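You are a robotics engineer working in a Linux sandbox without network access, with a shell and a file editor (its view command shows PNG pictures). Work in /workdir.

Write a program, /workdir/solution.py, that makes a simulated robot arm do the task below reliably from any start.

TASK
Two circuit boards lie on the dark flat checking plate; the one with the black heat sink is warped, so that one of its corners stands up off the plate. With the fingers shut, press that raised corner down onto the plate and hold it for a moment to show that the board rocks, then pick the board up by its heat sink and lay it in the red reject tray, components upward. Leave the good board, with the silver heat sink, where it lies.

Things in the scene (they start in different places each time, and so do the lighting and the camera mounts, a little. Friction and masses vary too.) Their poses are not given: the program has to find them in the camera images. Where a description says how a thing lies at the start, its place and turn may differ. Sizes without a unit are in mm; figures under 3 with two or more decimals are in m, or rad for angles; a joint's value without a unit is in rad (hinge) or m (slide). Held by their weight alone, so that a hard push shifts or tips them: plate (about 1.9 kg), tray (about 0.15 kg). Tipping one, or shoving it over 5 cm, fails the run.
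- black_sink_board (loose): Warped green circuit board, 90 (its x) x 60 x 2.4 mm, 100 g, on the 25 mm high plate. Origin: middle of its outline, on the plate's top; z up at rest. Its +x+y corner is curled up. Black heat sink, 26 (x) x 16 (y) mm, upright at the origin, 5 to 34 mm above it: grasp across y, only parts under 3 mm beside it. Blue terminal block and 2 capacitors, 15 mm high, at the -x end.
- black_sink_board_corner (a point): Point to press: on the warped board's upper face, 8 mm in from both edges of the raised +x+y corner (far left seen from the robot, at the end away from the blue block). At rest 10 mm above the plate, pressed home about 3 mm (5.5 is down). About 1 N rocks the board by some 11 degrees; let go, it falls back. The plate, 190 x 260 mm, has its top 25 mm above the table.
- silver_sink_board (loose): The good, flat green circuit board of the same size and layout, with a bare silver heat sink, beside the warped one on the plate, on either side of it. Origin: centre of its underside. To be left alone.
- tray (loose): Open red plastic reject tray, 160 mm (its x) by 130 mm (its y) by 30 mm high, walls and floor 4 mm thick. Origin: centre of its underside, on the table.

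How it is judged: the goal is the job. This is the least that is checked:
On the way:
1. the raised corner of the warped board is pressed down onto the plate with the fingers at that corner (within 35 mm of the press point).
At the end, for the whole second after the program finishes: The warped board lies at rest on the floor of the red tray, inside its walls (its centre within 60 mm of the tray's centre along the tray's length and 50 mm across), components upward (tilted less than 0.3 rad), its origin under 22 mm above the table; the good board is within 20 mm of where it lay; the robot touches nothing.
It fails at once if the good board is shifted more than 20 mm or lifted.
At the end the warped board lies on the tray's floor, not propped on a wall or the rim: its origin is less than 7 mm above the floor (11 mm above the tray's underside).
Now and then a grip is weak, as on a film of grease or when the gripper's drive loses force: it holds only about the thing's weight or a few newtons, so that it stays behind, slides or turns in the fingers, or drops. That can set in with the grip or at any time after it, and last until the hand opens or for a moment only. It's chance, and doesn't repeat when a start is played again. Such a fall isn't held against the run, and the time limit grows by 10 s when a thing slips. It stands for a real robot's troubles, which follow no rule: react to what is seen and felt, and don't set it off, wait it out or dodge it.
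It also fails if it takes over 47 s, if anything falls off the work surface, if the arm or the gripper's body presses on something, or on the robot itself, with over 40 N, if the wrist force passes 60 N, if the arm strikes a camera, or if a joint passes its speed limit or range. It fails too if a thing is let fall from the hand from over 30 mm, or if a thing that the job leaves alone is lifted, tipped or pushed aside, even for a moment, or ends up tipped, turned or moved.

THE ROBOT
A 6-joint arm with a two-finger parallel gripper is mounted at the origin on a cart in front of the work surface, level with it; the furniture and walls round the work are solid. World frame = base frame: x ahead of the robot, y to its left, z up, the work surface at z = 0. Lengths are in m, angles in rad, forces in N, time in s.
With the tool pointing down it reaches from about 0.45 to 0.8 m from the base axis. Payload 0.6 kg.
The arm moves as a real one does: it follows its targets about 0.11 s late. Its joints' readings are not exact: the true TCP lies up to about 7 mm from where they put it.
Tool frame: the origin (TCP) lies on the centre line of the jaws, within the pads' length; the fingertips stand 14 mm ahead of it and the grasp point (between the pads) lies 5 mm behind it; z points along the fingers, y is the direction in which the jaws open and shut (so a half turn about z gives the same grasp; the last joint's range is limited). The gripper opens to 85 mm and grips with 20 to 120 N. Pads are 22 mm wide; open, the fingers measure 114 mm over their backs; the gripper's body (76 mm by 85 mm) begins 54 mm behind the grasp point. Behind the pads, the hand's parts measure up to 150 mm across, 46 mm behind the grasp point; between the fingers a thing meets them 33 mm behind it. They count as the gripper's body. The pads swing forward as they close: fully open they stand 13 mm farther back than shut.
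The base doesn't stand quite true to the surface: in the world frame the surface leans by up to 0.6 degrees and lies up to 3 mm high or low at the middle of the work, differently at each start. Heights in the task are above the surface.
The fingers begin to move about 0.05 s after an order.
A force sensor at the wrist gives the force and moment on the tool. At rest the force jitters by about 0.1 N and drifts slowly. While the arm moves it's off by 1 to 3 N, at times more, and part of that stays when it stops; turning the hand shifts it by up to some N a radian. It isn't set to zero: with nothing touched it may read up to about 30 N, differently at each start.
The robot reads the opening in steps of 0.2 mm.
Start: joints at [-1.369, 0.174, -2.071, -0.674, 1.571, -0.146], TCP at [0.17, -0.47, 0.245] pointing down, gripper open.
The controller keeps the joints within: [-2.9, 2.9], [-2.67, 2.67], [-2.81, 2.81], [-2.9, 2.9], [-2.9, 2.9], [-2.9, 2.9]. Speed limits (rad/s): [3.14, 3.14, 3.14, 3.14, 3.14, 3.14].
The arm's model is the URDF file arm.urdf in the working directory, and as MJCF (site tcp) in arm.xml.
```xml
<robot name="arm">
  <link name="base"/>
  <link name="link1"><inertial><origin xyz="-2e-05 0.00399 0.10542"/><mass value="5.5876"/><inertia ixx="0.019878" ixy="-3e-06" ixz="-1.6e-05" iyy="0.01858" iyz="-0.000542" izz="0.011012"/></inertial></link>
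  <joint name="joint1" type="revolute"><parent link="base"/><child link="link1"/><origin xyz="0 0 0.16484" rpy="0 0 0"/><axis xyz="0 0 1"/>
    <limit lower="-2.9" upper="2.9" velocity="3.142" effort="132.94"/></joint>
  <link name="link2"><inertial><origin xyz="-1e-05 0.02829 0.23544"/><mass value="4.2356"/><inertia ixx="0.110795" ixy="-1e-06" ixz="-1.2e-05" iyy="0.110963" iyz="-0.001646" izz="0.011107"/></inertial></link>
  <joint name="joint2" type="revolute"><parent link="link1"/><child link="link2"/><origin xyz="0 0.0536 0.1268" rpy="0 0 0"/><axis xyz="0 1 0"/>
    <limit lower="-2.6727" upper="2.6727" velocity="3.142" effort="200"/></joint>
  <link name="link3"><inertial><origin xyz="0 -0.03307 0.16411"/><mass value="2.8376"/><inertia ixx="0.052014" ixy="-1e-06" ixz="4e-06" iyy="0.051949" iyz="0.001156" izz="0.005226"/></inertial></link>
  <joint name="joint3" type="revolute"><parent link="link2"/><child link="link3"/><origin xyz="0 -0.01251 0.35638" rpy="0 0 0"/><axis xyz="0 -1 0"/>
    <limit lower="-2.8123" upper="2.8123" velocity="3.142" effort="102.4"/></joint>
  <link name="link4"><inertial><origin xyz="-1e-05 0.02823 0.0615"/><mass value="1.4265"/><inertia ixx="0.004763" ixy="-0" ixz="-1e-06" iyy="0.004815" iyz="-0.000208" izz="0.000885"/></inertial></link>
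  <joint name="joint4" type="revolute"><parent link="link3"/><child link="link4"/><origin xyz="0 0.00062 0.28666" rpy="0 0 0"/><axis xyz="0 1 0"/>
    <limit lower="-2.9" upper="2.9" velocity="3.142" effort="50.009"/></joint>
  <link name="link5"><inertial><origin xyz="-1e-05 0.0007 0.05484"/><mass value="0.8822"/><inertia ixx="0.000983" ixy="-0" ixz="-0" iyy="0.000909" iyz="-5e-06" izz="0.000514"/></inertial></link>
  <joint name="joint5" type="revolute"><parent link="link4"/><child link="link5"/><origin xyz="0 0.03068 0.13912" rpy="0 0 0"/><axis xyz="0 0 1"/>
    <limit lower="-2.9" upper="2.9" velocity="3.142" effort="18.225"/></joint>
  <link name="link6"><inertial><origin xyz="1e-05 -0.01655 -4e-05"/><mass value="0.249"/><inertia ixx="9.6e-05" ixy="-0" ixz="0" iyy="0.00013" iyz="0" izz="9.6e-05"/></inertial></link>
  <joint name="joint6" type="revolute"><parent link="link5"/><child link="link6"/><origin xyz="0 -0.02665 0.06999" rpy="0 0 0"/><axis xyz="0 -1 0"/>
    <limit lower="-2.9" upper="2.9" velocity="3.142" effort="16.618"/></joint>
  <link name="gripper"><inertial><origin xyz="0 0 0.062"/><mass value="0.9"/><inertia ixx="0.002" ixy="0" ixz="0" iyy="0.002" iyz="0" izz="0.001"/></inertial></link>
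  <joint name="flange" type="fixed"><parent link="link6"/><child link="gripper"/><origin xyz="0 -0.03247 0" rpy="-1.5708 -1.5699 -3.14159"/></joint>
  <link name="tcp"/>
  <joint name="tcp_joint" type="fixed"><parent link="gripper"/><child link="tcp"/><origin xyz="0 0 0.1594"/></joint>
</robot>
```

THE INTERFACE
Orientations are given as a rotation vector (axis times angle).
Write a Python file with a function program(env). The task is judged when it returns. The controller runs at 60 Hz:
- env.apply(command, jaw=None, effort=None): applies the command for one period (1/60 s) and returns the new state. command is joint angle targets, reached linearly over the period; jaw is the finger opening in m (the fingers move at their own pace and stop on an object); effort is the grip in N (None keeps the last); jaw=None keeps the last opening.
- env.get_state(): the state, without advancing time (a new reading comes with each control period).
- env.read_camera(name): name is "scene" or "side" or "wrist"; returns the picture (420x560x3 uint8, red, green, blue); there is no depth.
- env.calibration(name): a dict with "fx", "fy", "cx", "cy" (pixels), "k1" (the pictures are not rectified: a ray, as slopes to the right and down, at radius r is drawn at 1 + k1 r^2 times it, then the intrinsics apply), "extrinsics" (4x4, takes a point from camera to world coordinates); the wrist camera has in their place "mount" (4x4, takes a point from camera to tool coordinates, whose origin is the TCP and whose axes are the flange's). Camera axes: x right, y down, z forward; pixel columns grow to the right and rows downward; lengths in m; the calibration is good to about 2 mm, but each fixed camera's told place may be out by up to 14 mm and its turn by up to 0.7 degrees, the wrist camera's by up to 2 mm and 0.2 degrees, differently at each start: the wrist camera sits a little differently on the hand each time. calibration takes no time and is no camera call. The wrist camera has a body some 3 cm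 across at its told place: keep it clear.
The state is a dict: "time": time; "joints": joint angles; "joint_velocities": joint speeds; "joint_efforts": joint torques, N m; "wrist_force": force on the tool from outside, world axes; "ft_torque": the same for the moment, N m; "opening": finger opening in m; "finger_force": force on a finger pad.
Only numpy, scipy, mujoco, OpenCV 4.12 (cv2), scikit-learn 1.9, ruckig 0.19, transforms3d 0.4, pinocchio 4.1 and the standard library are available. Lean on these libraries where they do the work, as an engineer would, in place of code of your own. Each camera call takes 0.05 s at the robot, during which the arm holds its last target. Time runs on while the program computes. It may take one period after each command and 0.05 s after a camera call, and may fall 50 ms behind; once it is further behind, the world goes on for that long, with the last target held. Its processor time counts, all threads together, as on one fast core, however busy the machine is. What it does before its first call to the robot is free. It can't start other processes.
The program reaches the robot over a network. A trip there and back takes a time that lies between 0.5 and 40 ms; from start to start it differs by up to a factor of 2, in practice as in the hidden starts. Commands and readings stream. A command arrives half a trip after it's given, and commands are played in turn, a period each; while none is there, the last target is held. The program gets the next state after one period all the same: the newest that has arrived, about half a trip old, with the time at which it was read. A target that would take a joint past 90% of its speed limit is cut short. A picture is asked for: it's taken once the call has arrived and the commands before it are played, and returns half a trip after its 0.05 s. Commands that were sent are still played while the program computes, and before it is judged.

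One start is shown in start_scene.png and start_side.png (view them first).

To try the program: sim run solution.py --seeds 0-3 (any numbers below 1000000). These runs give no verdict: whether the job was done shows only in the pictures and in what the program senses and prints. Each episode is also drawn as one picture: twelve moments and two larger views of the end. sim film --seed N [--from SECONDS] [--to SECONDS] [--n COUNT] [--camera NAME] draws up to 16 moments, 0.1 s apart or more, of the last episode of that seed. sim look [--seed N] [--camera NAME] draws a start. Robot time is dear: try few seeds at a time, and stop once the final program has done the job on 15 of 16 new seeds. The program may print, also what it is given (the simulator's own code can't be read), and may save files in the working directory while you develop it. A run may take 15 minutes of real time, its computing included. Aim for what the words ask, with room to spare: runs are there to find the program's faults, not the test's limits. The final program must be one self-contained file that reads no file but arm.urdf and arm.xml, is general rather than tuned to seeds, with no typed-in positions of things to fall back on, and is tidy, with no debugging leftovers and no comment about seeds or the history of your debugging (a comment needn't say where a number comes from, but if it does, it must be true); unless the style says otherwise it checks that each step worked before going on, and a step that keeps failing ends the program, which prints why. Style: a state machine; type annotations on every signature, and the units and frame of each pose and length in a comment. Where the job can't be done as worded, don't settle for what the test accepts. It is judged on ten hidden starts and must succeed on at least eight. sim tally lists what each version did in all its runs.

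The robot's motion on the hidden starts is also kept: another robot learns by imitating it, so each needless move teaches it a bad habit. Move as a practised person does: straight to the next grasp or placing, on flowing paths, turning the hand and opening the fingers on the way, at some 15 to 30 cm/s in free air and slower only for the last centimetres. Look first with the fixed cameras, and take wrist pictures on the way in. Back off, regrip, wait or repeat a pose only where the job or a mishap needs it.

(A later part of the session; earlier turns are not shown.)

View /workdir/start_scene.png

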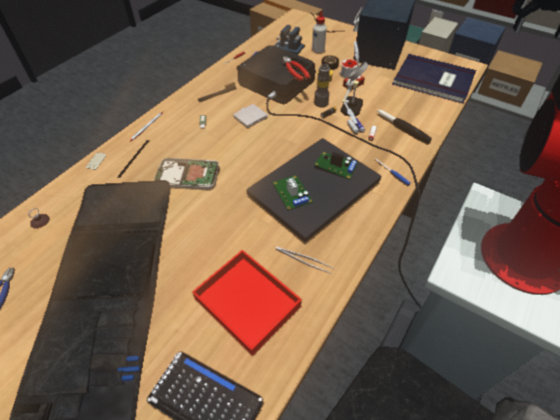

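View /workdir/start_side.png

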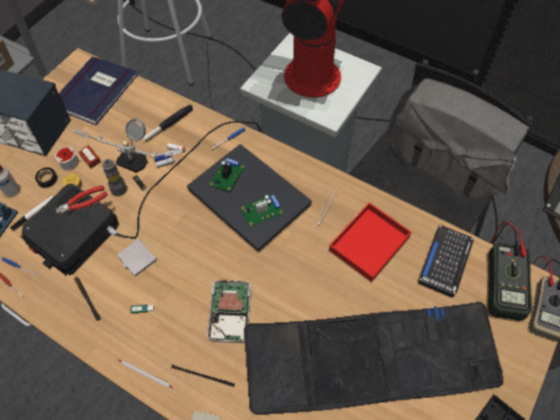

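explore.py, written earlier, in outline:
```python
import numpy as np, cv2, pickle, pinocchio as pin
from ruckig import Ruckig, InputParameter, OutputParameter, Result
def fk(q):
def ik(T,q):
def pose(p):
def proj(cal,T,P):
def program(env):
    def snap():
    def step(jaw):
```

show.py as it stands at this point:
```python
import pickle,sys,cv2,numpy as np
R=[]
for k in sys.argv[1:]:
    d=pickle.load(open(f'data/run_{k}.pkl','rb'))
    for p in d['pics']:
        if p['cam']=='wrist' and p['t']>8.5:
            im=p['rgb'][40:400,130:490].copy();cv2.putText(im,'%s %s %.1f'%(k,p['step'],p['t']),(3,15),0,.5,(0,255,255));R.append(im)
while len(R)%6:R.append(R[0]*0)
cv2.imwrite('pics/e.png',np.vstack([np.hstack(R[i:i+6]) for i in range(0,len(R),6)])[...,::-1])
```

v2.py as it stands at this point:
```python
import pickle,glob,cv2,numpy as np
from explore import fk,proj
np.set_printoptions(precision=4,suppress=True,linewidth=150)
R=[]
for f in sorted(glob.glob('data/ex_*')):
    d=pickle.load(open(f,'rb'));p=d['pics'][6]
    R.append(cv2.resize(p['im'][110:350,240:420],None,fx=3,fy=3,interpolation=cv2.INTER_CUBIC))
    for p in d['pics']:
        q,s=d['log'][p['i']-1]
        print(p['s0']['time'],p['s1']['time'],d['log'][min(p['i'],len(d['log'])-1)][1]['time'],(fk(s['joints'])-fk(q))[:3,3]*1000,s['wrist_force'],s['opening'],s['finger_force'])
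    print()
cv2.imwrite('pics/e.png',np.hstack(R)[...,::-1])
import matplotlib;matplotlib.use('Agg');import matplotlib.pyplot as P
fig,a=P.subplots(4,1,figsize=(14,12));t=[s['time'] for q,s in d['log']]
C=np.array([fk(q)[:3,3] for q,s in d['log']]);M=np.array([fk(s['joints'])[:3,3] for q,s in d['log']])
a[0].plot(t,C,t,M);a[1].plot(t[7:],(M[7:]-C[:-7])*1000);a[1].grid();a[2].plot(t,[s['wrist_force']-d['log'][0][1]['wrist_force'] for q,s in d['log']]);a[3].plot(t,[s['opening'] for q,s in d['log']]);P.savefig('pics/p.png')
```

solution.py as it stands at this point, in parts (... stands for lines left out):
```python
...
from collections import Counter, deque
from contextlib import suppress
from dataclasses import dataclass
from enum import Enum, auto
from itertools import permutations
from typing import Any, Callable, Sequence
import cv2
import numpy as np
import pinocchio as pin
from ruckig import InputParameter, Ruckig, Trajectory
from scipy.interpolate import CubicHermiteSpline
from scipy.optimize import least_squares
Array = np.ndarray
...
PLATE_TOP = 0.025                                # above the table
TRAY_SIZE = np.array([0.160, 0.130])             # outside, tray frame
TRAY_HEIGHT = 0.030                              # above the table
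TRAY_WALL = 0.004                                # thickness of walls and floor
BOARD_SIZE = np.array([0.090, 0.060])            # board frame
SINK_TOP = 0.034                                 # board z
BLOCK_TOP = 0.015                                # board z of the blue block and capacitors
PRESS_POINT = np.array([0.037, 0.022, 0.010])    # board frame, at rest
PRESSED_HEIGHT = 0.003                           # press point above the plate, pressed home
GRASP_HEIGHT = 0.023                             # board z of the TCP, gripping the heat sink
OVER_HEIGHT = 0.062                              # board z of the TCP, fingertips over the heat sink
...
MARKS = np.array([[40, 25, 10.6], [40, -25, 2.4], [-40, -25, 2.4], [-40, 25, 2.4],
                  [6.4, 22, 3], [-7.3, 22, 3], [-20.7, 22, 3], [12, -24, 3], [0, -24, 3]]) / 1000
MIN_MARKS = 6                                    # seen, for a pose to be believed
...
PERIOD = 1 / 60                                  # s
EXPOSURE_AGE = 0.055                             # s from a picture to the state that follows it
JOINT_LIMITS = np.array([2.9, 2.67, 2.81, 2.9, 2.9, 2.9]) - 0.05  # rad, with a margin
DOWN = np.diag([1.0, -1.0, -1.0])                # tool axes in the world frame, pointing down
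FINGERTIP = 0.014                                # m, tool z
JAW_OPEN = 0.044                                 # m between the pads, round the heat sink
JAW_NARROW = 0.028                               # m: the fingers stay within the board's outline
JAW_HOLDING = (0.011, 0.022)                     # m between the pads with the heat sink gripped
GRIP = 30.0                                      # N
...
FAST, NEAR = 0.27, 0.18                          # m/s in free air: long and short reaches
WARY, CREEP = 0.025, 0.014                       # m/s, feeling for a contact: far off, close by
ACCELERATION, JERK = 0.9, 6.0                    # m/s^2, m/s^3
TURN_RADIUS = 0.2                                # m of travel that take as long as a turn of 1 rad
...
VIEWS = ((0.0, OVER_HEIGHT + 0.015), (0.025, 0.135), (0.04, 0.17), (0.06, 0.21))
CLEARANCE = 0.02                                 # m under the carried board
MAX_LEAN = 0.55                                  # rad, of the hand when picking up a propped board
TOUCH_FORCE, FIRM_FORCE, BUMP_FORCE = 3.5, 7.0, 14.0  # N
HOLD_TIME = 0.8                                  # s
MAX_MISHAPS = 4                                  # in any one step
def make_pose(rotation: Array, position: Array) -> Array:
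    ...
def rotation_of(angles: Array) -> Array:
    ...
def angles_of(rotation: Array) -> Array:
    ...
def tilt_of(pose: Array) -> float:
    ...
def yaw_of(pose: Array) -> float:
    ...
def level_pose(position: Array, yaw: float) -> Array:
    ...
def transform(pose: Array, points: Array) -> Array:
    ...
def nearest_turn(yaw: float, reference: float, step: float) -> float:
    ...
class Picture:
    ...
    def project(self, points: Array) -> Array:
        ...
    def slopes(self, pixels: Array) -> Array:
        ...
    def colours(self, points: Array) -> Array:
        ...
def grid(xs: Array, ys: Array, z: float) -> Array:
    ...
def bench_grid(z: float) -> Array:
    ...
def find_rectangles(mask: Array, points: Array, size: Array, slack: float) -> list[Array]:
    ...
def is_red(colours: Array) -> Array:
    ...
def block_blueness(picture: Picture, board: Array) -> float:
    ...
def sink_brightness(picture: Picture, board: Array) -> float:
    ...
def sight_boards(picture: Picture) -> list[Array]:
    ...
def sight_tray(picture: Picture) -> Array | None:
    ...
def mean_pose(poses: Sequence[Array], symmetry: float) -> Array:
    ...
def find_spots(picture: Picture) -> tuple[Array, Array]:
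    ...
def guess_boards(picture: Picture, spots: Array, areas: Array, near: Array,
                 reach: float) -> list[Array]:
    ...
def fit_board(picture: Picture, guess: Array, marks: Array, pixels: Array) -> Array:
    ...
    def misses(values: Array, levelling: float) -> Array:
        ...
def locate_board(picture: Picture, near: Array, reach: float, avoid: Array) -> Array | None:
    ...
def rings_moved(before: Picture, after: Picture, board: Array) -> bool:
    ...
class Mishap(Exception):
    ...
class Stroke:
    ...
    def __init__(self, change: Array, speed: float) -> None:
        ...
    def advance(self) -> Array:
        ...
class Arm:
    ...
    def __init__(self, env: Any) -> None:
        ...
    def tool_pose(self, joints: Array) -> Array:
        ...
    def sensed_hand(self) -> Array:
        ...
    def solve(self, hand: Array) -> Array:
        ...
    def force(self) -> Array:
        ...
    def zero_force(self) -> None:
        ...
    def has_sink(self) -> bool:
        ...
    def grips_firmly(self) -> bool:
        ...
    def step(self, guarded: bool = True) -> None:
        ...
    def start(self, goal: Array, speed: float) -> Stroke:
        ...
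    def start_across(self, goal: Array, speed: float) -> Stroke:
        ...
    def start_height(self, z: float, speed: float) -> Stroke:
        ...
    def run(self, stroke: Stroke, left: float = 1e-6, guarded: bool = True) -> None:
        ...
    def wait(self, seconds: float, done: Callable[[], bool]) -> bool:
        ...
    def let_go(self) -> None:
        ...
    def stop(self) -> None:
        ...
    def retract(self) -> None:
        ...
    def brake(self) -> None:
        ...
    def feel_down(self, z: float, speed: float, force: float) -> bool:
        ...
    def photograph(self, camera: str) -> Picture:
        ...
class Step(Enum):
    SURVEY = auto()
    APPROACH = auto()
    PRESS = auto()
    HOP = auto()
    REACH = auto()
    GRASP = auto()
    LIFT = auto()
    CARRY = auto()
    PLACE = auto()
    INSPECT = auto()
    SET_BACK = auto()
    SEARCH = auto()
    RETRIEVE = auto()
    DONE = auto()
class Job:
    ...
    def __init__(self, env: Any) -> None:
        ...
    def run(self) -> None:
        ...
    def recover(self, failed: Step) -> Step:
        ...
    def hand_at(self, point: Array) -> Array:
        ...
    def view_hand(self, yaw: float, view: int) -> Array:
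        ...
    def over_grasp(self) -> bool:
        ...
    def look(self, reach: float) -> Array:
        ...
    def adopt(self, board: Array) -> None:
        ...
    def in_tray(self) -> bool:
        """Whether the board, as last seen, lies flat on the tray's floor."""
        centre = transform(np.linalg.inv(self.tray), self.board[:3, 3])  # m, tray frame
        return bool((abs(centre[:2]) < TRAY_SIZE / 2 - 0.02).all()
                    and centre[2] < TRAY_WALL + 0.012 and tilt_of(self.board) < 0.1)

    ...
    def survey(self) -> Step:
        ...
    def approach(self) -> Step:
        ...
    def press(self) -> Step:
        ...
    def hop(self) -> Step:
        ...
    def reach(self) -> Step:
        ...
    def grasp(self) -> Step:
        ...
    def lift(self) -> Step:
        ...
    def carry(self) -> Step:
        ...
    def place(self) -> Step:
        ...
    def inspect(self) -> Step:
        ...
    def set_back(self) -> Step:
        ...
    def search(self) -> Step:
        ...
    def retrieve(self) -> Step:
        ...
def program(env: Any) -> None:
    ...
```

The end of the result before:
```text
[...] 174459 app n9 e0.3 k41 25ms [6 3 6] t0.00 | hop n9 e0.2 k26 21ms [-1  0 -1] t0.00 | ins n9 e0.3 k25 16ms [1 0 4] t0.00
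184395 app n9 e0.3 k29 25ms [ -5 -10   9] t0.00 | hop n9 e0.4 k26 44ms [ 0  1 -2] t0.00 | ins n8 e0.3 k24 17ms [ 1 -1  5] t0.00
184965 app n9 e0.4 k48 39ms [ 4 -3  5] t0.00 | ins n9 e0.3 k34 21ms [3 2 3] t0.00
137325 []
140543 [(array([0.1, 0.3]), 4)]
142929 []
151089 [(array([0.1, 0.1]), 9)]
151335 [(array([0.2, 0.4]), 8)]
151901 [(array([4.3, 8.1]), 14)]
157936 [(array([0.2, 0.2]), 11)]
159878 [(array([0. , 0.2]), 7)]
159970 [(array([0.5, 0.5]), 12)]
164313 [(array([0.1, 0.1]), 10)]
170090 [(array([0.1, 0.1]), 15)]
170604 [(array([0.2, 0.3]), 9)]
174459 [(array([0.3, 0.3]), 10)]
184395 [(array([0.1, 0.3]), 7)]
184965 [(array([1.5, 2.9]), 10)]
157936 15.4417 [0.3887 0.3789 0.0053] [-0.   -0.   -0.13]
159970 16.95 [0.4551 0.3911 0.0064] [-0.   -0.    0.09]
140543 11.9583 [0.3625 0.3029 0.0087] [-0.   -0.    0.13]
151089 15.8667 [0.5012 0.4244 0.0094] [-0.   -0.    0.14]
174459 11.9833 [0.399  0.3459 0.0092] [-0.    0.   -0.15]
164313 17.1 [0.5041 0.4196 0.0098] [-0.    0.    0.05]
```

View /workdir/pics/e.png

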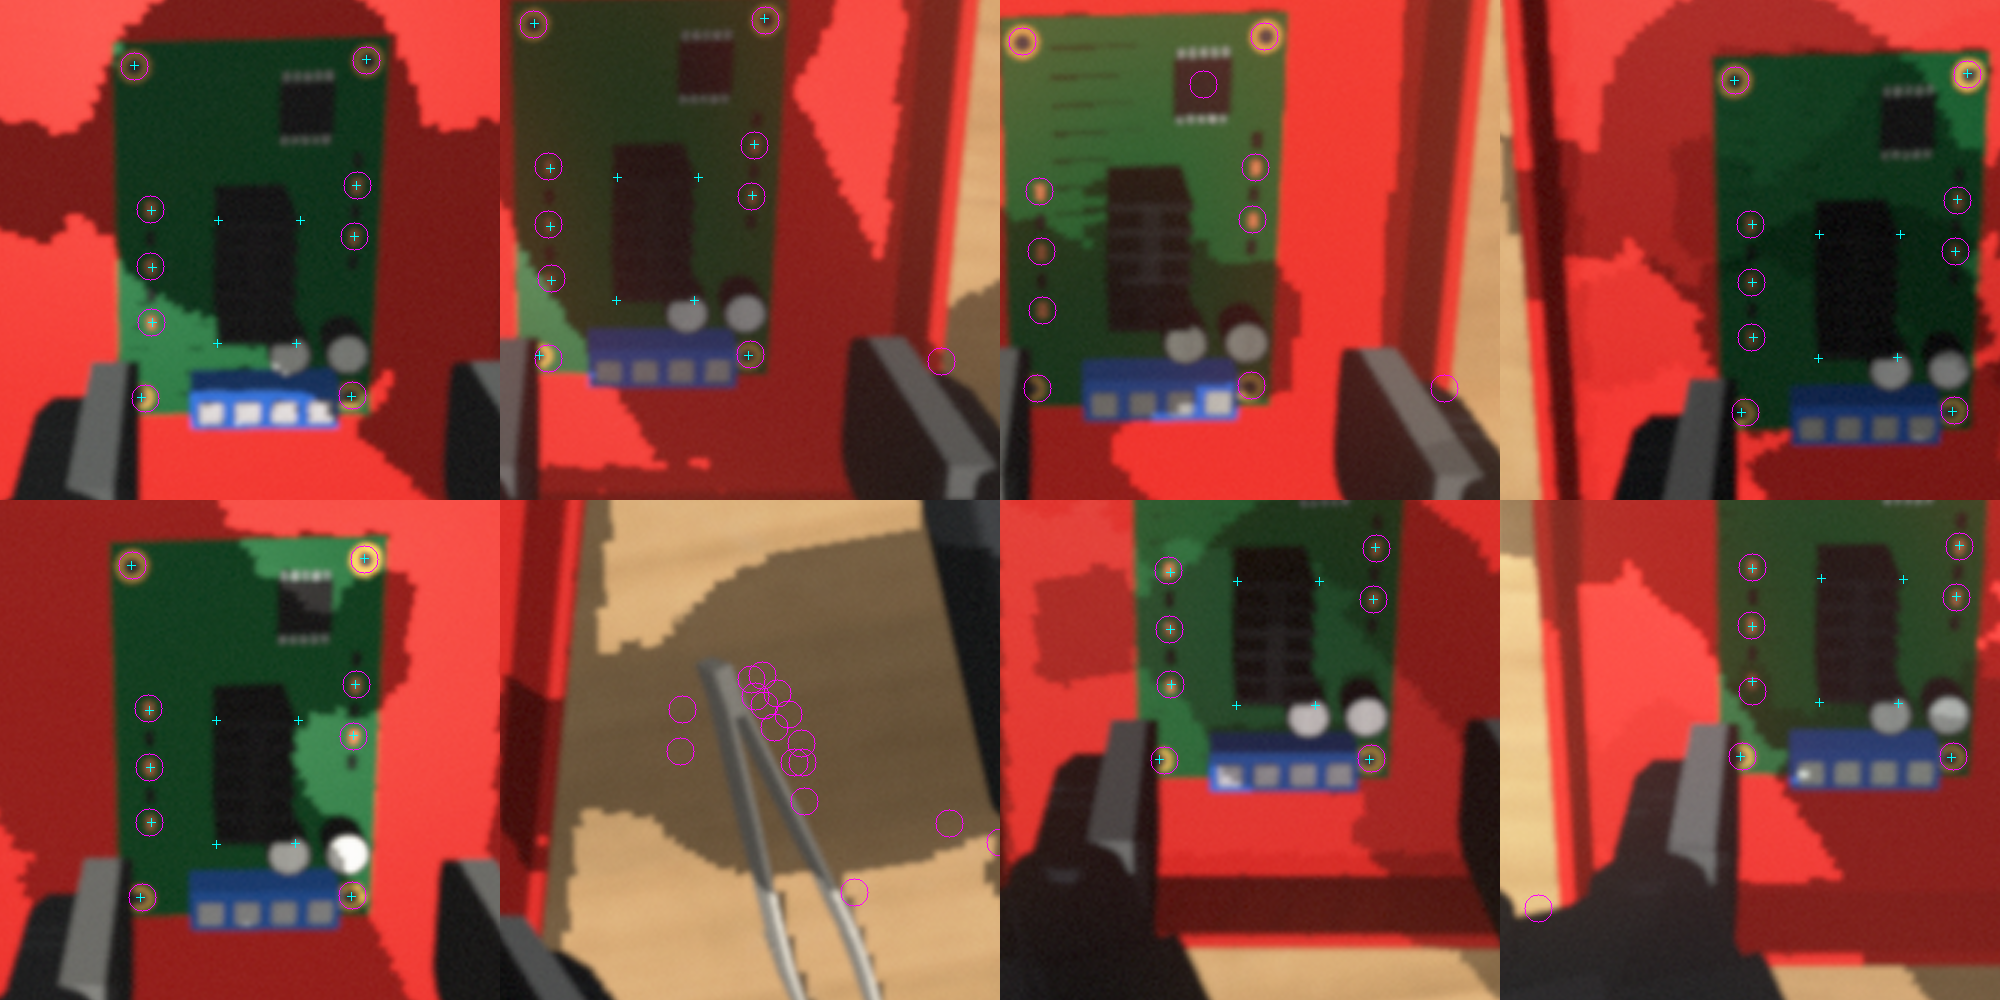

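```bash
cd /workdir; sed -i 's/TRAY_WALL + 0.012 and tilt_of(self.board) < 0.1)/TRAY_WALL + 0.012 and tilt_of(self.board) < 0.14)/' solution.py; sed -n '1,62p;285,720p' solution.py; awk 'length>100' solution.py; cat > sv.py <<'E'
import pickle,sys,numpy as np,cv2
from explore import fk
im=np.full((260*len(sys.argv[1:]),1500,3),255,'u1')
for n,k in enumerate(sys.argv[1:]):
    d=pickle.load(open(f'data/run_{k}.pkl','rb'));t=np.array([l[2]['time'] for l in d['log']]);P=np.array([fk(l[2]['joints'])[:3,3] for l in d['log']])
    v=np.linalg.norm(np.gradient(P,t,axis=0),axis=1);y=260*n+250
    for g in(0,.1,.2,.3):cv2.line(im,(0,int(y-g*700)),(1500,int(y-g*700)),(200,200,200))
    cv2.polylines(im,[np.c_[t*110,y-v*700].astype('i4')],0,(0,0,200));cv2.polylines(im,[np.c_[t*110,y-P[:,2]*700].astype('i4')],0,(200,0,0))
    for m,tt in d['marks']:cv2.putText(im,m,(int(tt*110),y-225),0,.35,(0,0,0))
cv2.imwrite('pics/p.png',im)
E
python sv.py 170604 140543
```

View /workdir/pics/p.png

```text
"""Rock the warped circuit board by its raised corner, then lay it in the reject tray.

Units: m, rad, s and N; picture coordinates in px.
Frames: world (the arm's base, z up), tool (at the TCP, z along the fingers, y along the jaws'
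travel) and board (under the middle of its outline, +x away from the blue block, z up).
A "pose" is a 4x4 matrix that takes points from a thing's frame to the world frame.
A "hand" is the tool's place as (x, y, z, lean about x, lean about y, yaw) in the world frame;
with all three angles zero the tool points down and its x axis is the world's.
"""
from collections import Counter, deque
from contextlib import suppress
from dataclasses import dataclass
from enum import Enum, auto
from itertools import permutations
from typing import Any, Callable, Sequence

import cv2
import numpy as np
import pinocchio as pin
from ruckig import InputParameter, Ruckig, Trajectory
from scipy.interpolate import CubicHermiteSpline
from scipy.optimize import least_squares

Array = np.ndarray

# Scene. Lengths in m.
PLATE_TOP = 0.025                                # above the table
TRAY_SIZE = np.array([0.160, 0.130])             # outside, tray frame
TRAY_HEIGHT = 0.030                              # above the table
TRAY_WALL = 0.004                                # thickness of walls and floor
BOARD_SIZE = np.array([0.090, 0.060])            # board frame
SINK_TOP = 0.034                                 # board z
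BLOCK_TOP = 0.015                                # board z of the blue block and capacitors
PRESS_POINT = np.array([0.037, 0.022, 0.010])    # board frame, at rest
PRESSED_HEIGHT = 0.003                           # press point above the plate, pressed home
GRASP_HEIGHT = 0.023                             # board z of the TCP, gripping the heat sink
OVER_HEIGHT = 0.062                              # board z of the TCP, fingertips over the heat sink
# Board frame: four gold rings, then five orange parts, measured in wrist pictures.
MARKS = np.array([[40, 25, 10.6], [40, -25, 2.4], [-40, -25, 2.4], [-40, 25, 2.4],
                  [6.4, 22, 3], [-7.3, 22, 3], [-20.7, 22, 3], [12, -24, 3], [0, -24, 3]]) / 1000
MIN_MARKS = 6                                    # seen, for a pose to be believed

# Robot.
PERIOD = 1 / 60                                  # s
EXPOSURE_AGE = 0.055                             # s from a picture to the state that follows it
JOINT_LIMITS = np.array([2.9, 2.67, 2.81, 2.9, 2.9, 2.9]) - 0.05  # rad, with a margin
DOWN = np.diag([1.0, -1.0, -1.0])                # tool axes in the world frame, pointing down
FINGERTIP = 0.014                                # m, tool z
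JAW_OPEN = 0.044                                 # m between the pads, round the heat sink
JAW_NARROW = 0.028                               # m: the fingers stay within the board's outline
JAW_HOLDING = (0.011, 0.022)                     # m between the pads with the heat sink gripped
GRIP = 30.0                                      # N

# Motion.
FAST, NEAR = 0.27, 0.18                          # m/s in free air: long and short reaches
WARY, CREEP = 0.025, 0.014                       # m/s, feeling for a contact: far off, close by
ACCELERATION, JERK = 0.9, 6.0                    # m/s^2, m/s^3
TURN_RADIUS = 0.2                                # m of travel that take as long as a turn of 1 rad
# m back along the hand's x and up from the board to the TCP, for ever wider wrist pictures.
VIEWS = ((0.0, OVER_HEIGHT + 0.015), (0.025, 0.135), (0.04, 0.17), (0.06, 0.21))
CLEARANCE = 0.02                                 # m under the carried board
MAX_LEAN = 0.55                                  # rad, of the hand when picking up a propped board
def locate_board(picture: Picture, near: Array, reach: float, avoid: Array) -> Array | None:
    """Pose of the black-sink board, sought in a wrist picture within reach (m) of the world
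    point near. The world point avoid is the other board's origin."""
    spots, areas = find_spots(picture)
    guesses = guess_boards(picture, spots, areas, near, reach) if len(spots) >= MIN_MARKS else []
    if not guesses:
        return None
    drawn = picture.project(np.array([transform(pose, MARKS) for pose in guesses]))
    misses = np.linalg.norm(drawn[:, :, None] - spots, axis=-1)  # px: guess, mark, spot
    agreement = np.clip(1 - (misses.min(axis=2) / 4.5) ** 2, 0, 1)
    for best in np.argsort(-agreement.sum(axis=1)):
        seen = agreement[best] > 0
        if (seen.sum() >= MIN_MARKS and sink_brightness(picture, guesses[best]) < 100
                and np.linalg.norm(guesses[best][:2, 3] - avoid[:2]) > 0.03):
            return fit_board(picture, guesses[best], MARKS[seen],
                             spots[misses[best].argmin(axis=1)[seen]])
    return None


def rings_moved(before: Picture, after: Picture, board: Array) -> bool:
    """Whether a gripped board's rings have shifted between two wrist pictures; board is its pose
    in the first."""
    old, new = find_spots(before)[0], find_spots(after)[0]
    drawn = before.project(transform(board, MARKS[:4]))
    rings = old[np.linalg.norm(old[:, None] - drawn, axis=-1).min(axis=1) < 12]
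    kept = np.linalg.norm(rings[:, None] - new, axis=-1).min(axis=1, initial=np.inf) < 2.0
    return bool(kept.sum() < 2)


# ---------------------------------------------------------------- motion

class Mishap(Exception):
    """A step did not go as planned."""


class Stroke:
    """A straight, jerk-limited change of the hand. Strokes that overlap in time add up to a
    flowing path."""

    def __init__(self, change: Array, speed: float) -> None:
        """change: difference of two hands; speed in m/s."""
        self.change = change
        self.length = max(np.linalg.norm(change[:3]), TURN_RADIUS * np.linalg.norm(change[3:]),
                          1e-6)  # m
        self.time = 0.0          # s since it began
        self.left = self.length  # m still to go
        order = InputParameter(1)
        order.target_position = [self.length]
        order.max_velocity, order.max_acceleration, order.max_jerk = [speed], [ACCELERATION], [JERK]
        self.profile = Trajectory(1)
        Ruckig(1).calculate(order, self.profile)

    def advance(self) -> Array:
        """Go on for one period; returns the part of the change that is still to come."""
        self.time = min(self.time + PERIOD, self.profile.duration)
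        self.left = self.length - self.profile.at_time(self.time)[0][0]
        return self.change * self.left / self.length


class Arm:
    """Streams strokes to the robot and keeps its latest readings."""

    def __init__(self, env: Any) -> None:
        self.model = pin.buildModelFromUrdf("arm.urdf")
        self.data = self.model.createData()
        self.tcp = self.model.getFrameId("tcp")
        self.env = env
        self.state = env.get_state()
        self.joints = np.array(self.state["joints"])     # rad, as commanded
        self.hand = self.sensed_hand()                   # as commanded
        self.goal = self.hand.copy()                     # hand once all strokes are done
        self.strokes: list[Stroke] = []
        self.jaw: float | None = None                    # m, as commanded
        self.forces = deque([self.state["wrist_force"]] * 2, maxlen=30)  # N, world, latest last
        self.force_zero = np.array(self.state["wrist_force"])       # N, world
        self.holding = False                             # whether to watch the grip

    def tool_pose(self, joints: Array) -> Array:
        """Pose of the tool at the given joint angles (rad)."""
        pin.framesForwardKinematics(self.model, self.data, joints)
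        return self.data.oMf[self.tcp].homogeneous.copy()

    def sensed_hand(self) -> Array:
        """The hand according to the joints' readings."""
        pose = self.tool_pose(np.array(self.state["joints"]))
        return np.r_[pose[:3, 3], angles_of(pose[:3, :3] @ DOWN)]

    def solve(self, hand: Array) -> Array:
        """Joint angles (rad) for a hand that is close to the last one commanded."""
        joints, rotation = self.joints.copy(), rotation_of(hand[3:]) @ DOWN
        for _ in range(3):
            pose = self.tool_pose(joints)
            error = np.r_[hand[:3] - pose[:3, 3], pin.log3(rotation @ pose[:3, :3].T)]
            jacobian = pin.computeFrameJacobian(self.model, self.data, joints, self.tcp,
                                                pin.LOCAL_WORLD_ALIGNED)
            joints += np.linalg.solve(jacobian, error)
        if (abs(joints) > JOINT_LIMITS).any() or abs(joints - self.joints).max() > 2.5 * PERIOD:
            raise Mishap("the place is out of the arm's reach")
        return joints

    def force(self) -> Array:
        """Force on the tool (N, world) since it was last zeroed."""
        return (self.forces[-1] + self.forces[-2]) / 2 - self.force_zero

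    def zero_force(self) -> None:
        """Take the last half second's readings as those of a tool that touches nothing."""
        self.force_zero = np.median(self.forces, axis=0)

    def has_sink(self) -> bool:
        """Whether the fingers stand as far apart as the heat sink is thick."""
        return JAW_HOLDING[0] < self.state["opening"] < JAW_HOLDING[1]

    def grips_firmly(self) -> bool:
        """Whether the fingers are squeezing the heat sink."""
        return self.has_sink() and self.state["finger_force"] > 0.5 * GRIP

    def step(self, guarded: bool = True) -> None:
        """Play one period. If guarded, a bump or the loss of the board is a mishap."""
        hand = self.goal - sum(stroke.advance() for stroke in self.strokes)
        self.strokes = [stroke for stroke in self.strokes if stroke.time < stroke.profile.duration]
        self.joints, self.hand = self.solve(hand), hand
        self.state = self.env.apply(self.joints, self.jaw, GRIP)
        self.forces.append(self.state["wrist_force"])
        if guarded and np.linalg.norm(self.force()) > BUMP_FORCE:
            self.retract()
            raise Mishap("the hand bumped into something")
        if self.holding and self.state["opening"] < JAW_HOLDING[0]:
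            self.holding = False
            raise Mishap("the board slipped out of the fingers")

    def start(self, goal: Array, speed: float) -> Stroke:
        """Begin a stroke (speed in m/s) that makes the given hand the goal."""
        self.strokes.append(Stroke(goal - self.goal, speed))
        self.goal = goal.copy()
        return self.strokes[-1]

    def start_across(self, goal: Array, speed: float) -> Stroke:
        """Begin a stroke (speed in m/s) to the given hand that leaves the height alone."""
        return self.start(np.r_[goal[:2], self.goal[2], goal[3:]], speed)

    def start_height(self, z: float, speed: float) -> Stroke:
        """Begin a vertical stroke (speed in m/s) to TCP height z (m, world)."""
        return self.start(np.r_[self.goal[:2], z, self.goal[3:]], speed)

    def run(self, stroke: Stroke, left: float = 1e-6, guarded: bool = True) -> None:
        """Play until the stroke has no more than left (m) to go."""
        while stroke.left > left:
            self.step(guarded)

    def wait(self, seconds: float, done: Callable[[], bool]) -> bool:
        """Play until done, for the given time at most; returns whether it is done."""
        for _ in range(round(seconds / PERIOD)):
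            if done():
                break
            self.step(guarded=False)
        return done()

    def let_go(self) -> None:
        """Open the fingers until they are clear of the heat sink, unless they are already."""
        self.holding = False
        self.jaw = self.jaw or JAW_OPEN
        if not self.wait(1.0, lambda: self.state["opening"] > JAW_HOLDING[1] + 0.003):
            raise Mishap("the fingers do not open")

    def stop(self) -> None:
        """Drop all strokes and stay at the height that the arm has reached."""
        self.strokes, self.goal = [], self.hand.copy()
        self.goal[2] = self.sensed_hand()[2]

    def retract(self) -> None:
        """Drop all strokes and take the target back to where the arm is."""
        back = self.sensed_hand()
        back[5] = nearest_turn(back[5], self.hand[5], 2 * np.pi)
        self.strokes = []
        for hand in np.linspace(self.hand, back, 6)[1:]:
            self.goal = hand
            self.step(guarded=False)

    def brake(self) -> None:
        """Drop all strokes and come to rest smoothly."""
        ahead = self.goal - sum(stroke.advance() for stroke in self.strokes) - self.hand
        self.strokes = []
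        for share in np.linspace(1, 0, 8):
            self.goal = self.hand + share * ahead
            self.step(guarded=False)

    def feel_down(self, z: float, speed: float, force: float) -> bool:
        """Sink at a low speed (m/s) until the given upward force (N) is felt, to TCP height z
        (m, world) at most, and stop; returns whether it was felt."""
        self.zero_force()
        creep = self.start_height(z, speed)
        felt = False
        while creep.left > 1e-6 and not felt:
            self.step(guarded=False)
            felt = self.force()[2] > force or np.linalg.norm(self.force()) > BUMP_FORCE
        self.stop()
        return bool(felt)

    def photograph(self, camera: str) -> Picture:
        """Take a picture; the wrist camera's pose is that at the moment of exposure."""
        calibration, before = self.env.calibration(camera), self.state
        rgb = self.env.read_camera(camera)
        self.state = self.env.get_state()
        if camera != "wrist":
            return Picture(rgb, calibration, np.array(calibration["extrinsics"]))
        path = CubicHermiteSpline(*([before[key], self.state[key]]
                                    for key in ("time", "joints", "joint_velocities")))
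        joints = path(max(self.state["time"] - EXPOSURE_AGE, before["time"]))
        return Picture(rgb, calibration, self.tool_pose(joints) @ np.array(calibration["mount"]))


# ---------------------------------------------------------------- the job

class Step(Enum):
    SURVEY = auto()
    APPROACH = auto()
    PRESS = auto()
    HOP = auto()
    REACH = auto()
    GRASP = auto()
    LIFT = auto()
    CARRY = auto()
    PLACE = auto()
    INSPECT = auto()
    SET_BACK = auto()
    SEARCH = auto()
    RETRIEVE = auto()
    DONE = auto()


class Job:
    """The state machine: each step is a method that returns the next step or raises Mishap."""

    def __init__(self, env: Any) -> None:
        self.arm = Arm(env)
        self.board = np.eye(4)                     # pose of the warped board, as last known
        self.good_board = np.eye(4)                # pose
        self.tray = np.eye(4)                      # pose
        self.grasped = np.eye(4)                   # pose of the warped board when last gripped
        self.grasp_picture: Picture | None = None  # taken at that moment
        self.rocked = False                        # whether the press has been confirmed
        self.view = 0                              # index into VIEWS for the next search

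    def run(self) -> None:
        """Go through the steps until the job is done or one of them keeps failing."""
        step, mishaps = Step.SURVEY, Counter[Step]()
        while step is not Step.DONE:
            try:
                step = getattr(self, step.name.lower())()
            except Mishap as mishap:
                print(f"{self.arm.state['time']:.1f} s, {step.name}: {mishap}")
                mishaps[step] += 1
                if mishaps[step] >= MAX_MISHAPS:
                    print(f"Giving up: {step.name} keeps failing; {mishap}.")
                    return
                step = self.recover(step)
        print("Done: the warped board was rocked and lies in the reject tray.")

    def recover(self, failed: Step) -> Step:
        """Come to rest after a mishap and choose the step that follows."""
        arm = self.arm
        carrying, arm.holding = arm.holding, False
        arm.brake()
        if failed is Step.SURVEY:
            return Step.SURVEY
        if failed is Step.GRASP and arm.has_sink():
            return Step.GRASP
        if carrying and arm.has_sink():
            arm.holding = True
            return Step.SET_BACK if self.over_grasp() else Step.LIFT
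        if failed is Step.SEARCH:
            self.view = min(self.view + 1, len(VIEWS) - 1)
        elif self.rocked and self.over_grasp():
            self.view = 0
        else:
            self.view = 1
            if failed in (Step.LIFT, Step.CARRY, Step.PLACE):
                self.board[:2, 3] = arm.sensed_hand()[:2]  # it fell about here
        return Step.SEARCH

    # Helpers.

    def hand_at(self, point: Array) -> Array:
        """The hand that is squared up with the board and has its TCP at point (m, board frame)."""
        angles = angles_of(self.board[:3, :3])
        angles[:2] *= min(1.0, MAX_LEAN / max(tilt_of(self.board), 1e-9))
        position = transform(self.board, point)
        angles[2] = nearest_turn(angles[2], np.arctan2(position[1], position[0]), np.pi)
        return np.r_[position, angles]

    def view_hand(self, yaw: float, view: int) -> Array:
        """The upright hand, turned by yaw (rad), that has one of the VIEWS of the board."""
        back, up = VIEWS[view]
        position = transform(level_pose(self.board[:3, 3], yaw), np.array([-back, 0.0, up]))
        return np.r_[position, 0.0, 0.0, yaw]

    def over_grasp(self) -> bool:
        """Whether the hand is still over the place where it last gripped the board."""
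        return bool(np.linalg.norm(self.arm.hand[:2] - self.grasped[:2, 3]) < 0.015)

    def look(self, reach: float) -> Array:
        """Pose of the warped board in a wrist picture, within reach (m) of its last known place."""
        board = locate_board(self.arm.photograph("wrist"), self.board[:3, 3], reach,
                             self.good_board[:3, 3])
        if board is None:
            raise Mishap("the wrist camera does not show the warped board, components upward")
        return board

    def adopt(self, board: Array) -> None:
        """Take a better pose of the unmoved board; the rest of the survey shares its error."""
        error = board[:3, 3] - self.board[:3, 3]  # m, world
        self.good_board[:3, 3] += error
        self.tray[:3, 3] += error
        self.board = board

    def in_tray(self) -> bool:
        """Whether the board, as last seen, lies flat on the tray's floor."""
        centre = transform(np.linalg.inv(self.tray), self.board[:3, 3])  # m, tray frame
        return bool((abs(centre[:2]) < TRAY_SIZE / 2 - 0.02).all()
                    and centre[2] < TRAY_WALL + 0.012 and tilt_of(self.board) < 0.14)

    # Steps.

    def survey(self) -> Step:
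        """Find both boards and the tray with the fixed cameras."""
        views = []  # (warped board, good board, tray) by each camera that shows them
        for camera in ("side", "scene"):
            picture = self.arm.photograph(camera)
            boards, tray = sight_boards(picture), sight_tray(picture)
            if len(boards) == 2 and tray is not None:
                views.append((*boards, tray))
        if not views:
            raise Mishap("no fixed camera shows two boards and the tray")
        if np.linalg.norm(views[0][0][:3, 3] - views[-1][0][:3, 3]) > 0.06:
            views.pop()  # they disagree: the side camera has the steeper view
        boards, good_boards, trays = zip(*views)
        self.board = mean_pose(boards, 2 * np.pi)
        self.good_board = mean_pose(good_boards, 2 * np.pi)
        self.tray = mean_pose(trays, np.pi)
        return Step.APPROACH

    def approach(self) -> Step:
        """Fly in with the fingers shutting and fix the board with the wrist camera on the way."""
        arm = self.arm
        arm.jaw = 0.0
        view = self.view_hand(self.hand_at(np.zeros(3))[5], 1)
        across = arm.start_across(view, FAST)
        arm.run(across, 0.16)  # high until then, over the things on the bench
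        arm.start_height(view[2], 0.5 * FAST)
        arm.run(across, 0.001)
        self.adopt(self.look(0.045))
        return Step.PRESS

    def press(self) -> Step:
        """Press the raised corner onto the plate with the shut fingers and hold it there."""
        arm = self.arm
        arm.jaw = 0.0
        home = self.board[2, 3] + PRESSED_HEIGHT + FINGERTIP  # m, world z of the TCP
        arm.start_across(self.hand_at(PRESS_POINT), NEAR)
        arm.run(arm.start_height(home + 0.012, NEAR), 0.002)
        if not arm.feel_down(home - 0.012, CREEP, TOUCH_FORCE):
            raise Mishap("the fingers met nothing at the corner")
        held = 0.0  # s
        while held < HOLD_TIME:
            if arm.force()[2] > TOUCH_FORCE:
                held += PERIOD
            else:
                arm.goal[2] -= 0.3 * CREEP * PERIOD
            if arm.goal[2] < home - 0.015:
                raise Mishap("the corner gives no support")
            arm.step(guarded=False)
        if arm.sensed_hand()[2] > home + 0.004:
            raise Mishap("the corner did not go down to the plate")
        return Step.HOP

    def hop(self) -> Step:
        """Arc over the heat sink with the fingers opening, and see that the board is back at rest
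        with its corner where the fingers pressed."""
        arm = self.arm
        over = self.hand_at(np.array([0.0, 0.0, OVER_HEIGHT]))
        rise = arm.start_height(over[2], NEAR)
        arm.run(rise, 0.024, guarded=False)
        arm.jaw = JAW_OPEN
        arm.run(arm.start_across(over, NEAR), 0.001)
        board = self.look(0.03)
        miss = transform(board, PRESS_POINT) - transform(self.board, PRESS_POINT)  # m, world
        if np.linalg.norm(miss[:2]) > 0.008:
            self.board = board
            raise Mishap("the corner is not where the fingers pressed")
        self.adopt(board)
        self.rocked = True
        return Step.REACH

    def reach(self) -> Step:
        """Go down round the heat sink with the fingers open."""
        self.arm.run(self.arm.start(self.hand_at(np.array([0.0, 0.0, GRASP_HEIGHT])), NEAR))
        return Step.GRASP

    def grasp(self) -> Step:
        """Shut the fingers on the heat sink."""
        arm = self.arm
        arm.let_go()
        arm.jaw = 0.0
        if not arm.wait(0.7, arm.grips_firmly):
            raise Mishap("the fingers got no firm hold on the heat sink")
        self.grasp_picture, self.grasped = arm.photograph("wrist"), self.board.copy()
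        arm.holding = True
        return Step.LIFT

    def lift(self) -> Step:
        """Raise the board as far as the way to the tray demands."""
        arm = self.arm
        way = np.linspace(arm.hand[:2], self.tray[:2, 3], 50)  # m, world
        passes_sink = np.linalg.norm(way - self.good_board[:2, 3], axis=1).min() < 0.085
        obstacle = self.good_board[2, 3] + (SINK_TOP if passes_sink else BLOCK_TOP)  # m, world z
        rise = arm.start_height(max(obstacle + CLEARANCE + GRASP_HEIGHT, arm.goal[2] + 0.02), NEAR)
        while rise.left > 0.012:
            arm.step(guarded=False)
            if not arm.grips_firmly() and self.over_grasp():
                raise Mishap("the grip went weak")
        return Step.CARRY

    def carry(self) -> Step:
        """Swing the board over the tray and down to its rim, turning it to lie lengthwise."""
        arm = self.arm
        yaw = nearest_turn(yaw_of(self.tray), np.arctan2(self.tray[1, 3], self.tray[0, 3]), np.pi)
        arm.run(arm.start_across(np.r_[self.tray[:3, 3], 0.0, 0.0, yaw], FAST), 0.03)
        arm.run(arm.start_height(self.tray[2, 3] + TRAY_HEIGHT + 0.008 + GRASP_HEIGHT, NEAR), 0.002)
        return Step.PLACE

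    def place(self) -> Step:
        """Lower the board until it meets the tray's floor, and let go. If it has shifted in the
        fingers it may touch early, so then it goes down warily all the way."""
        arm = self.arm
        floor = self.tray[2, 3] + TRAY_WALL + GRASP_HEIGHT  # m, world z of the TCP
        if rings_moved(self.grasp_picture, arm.photograph("wrist"), self.grasped):
```

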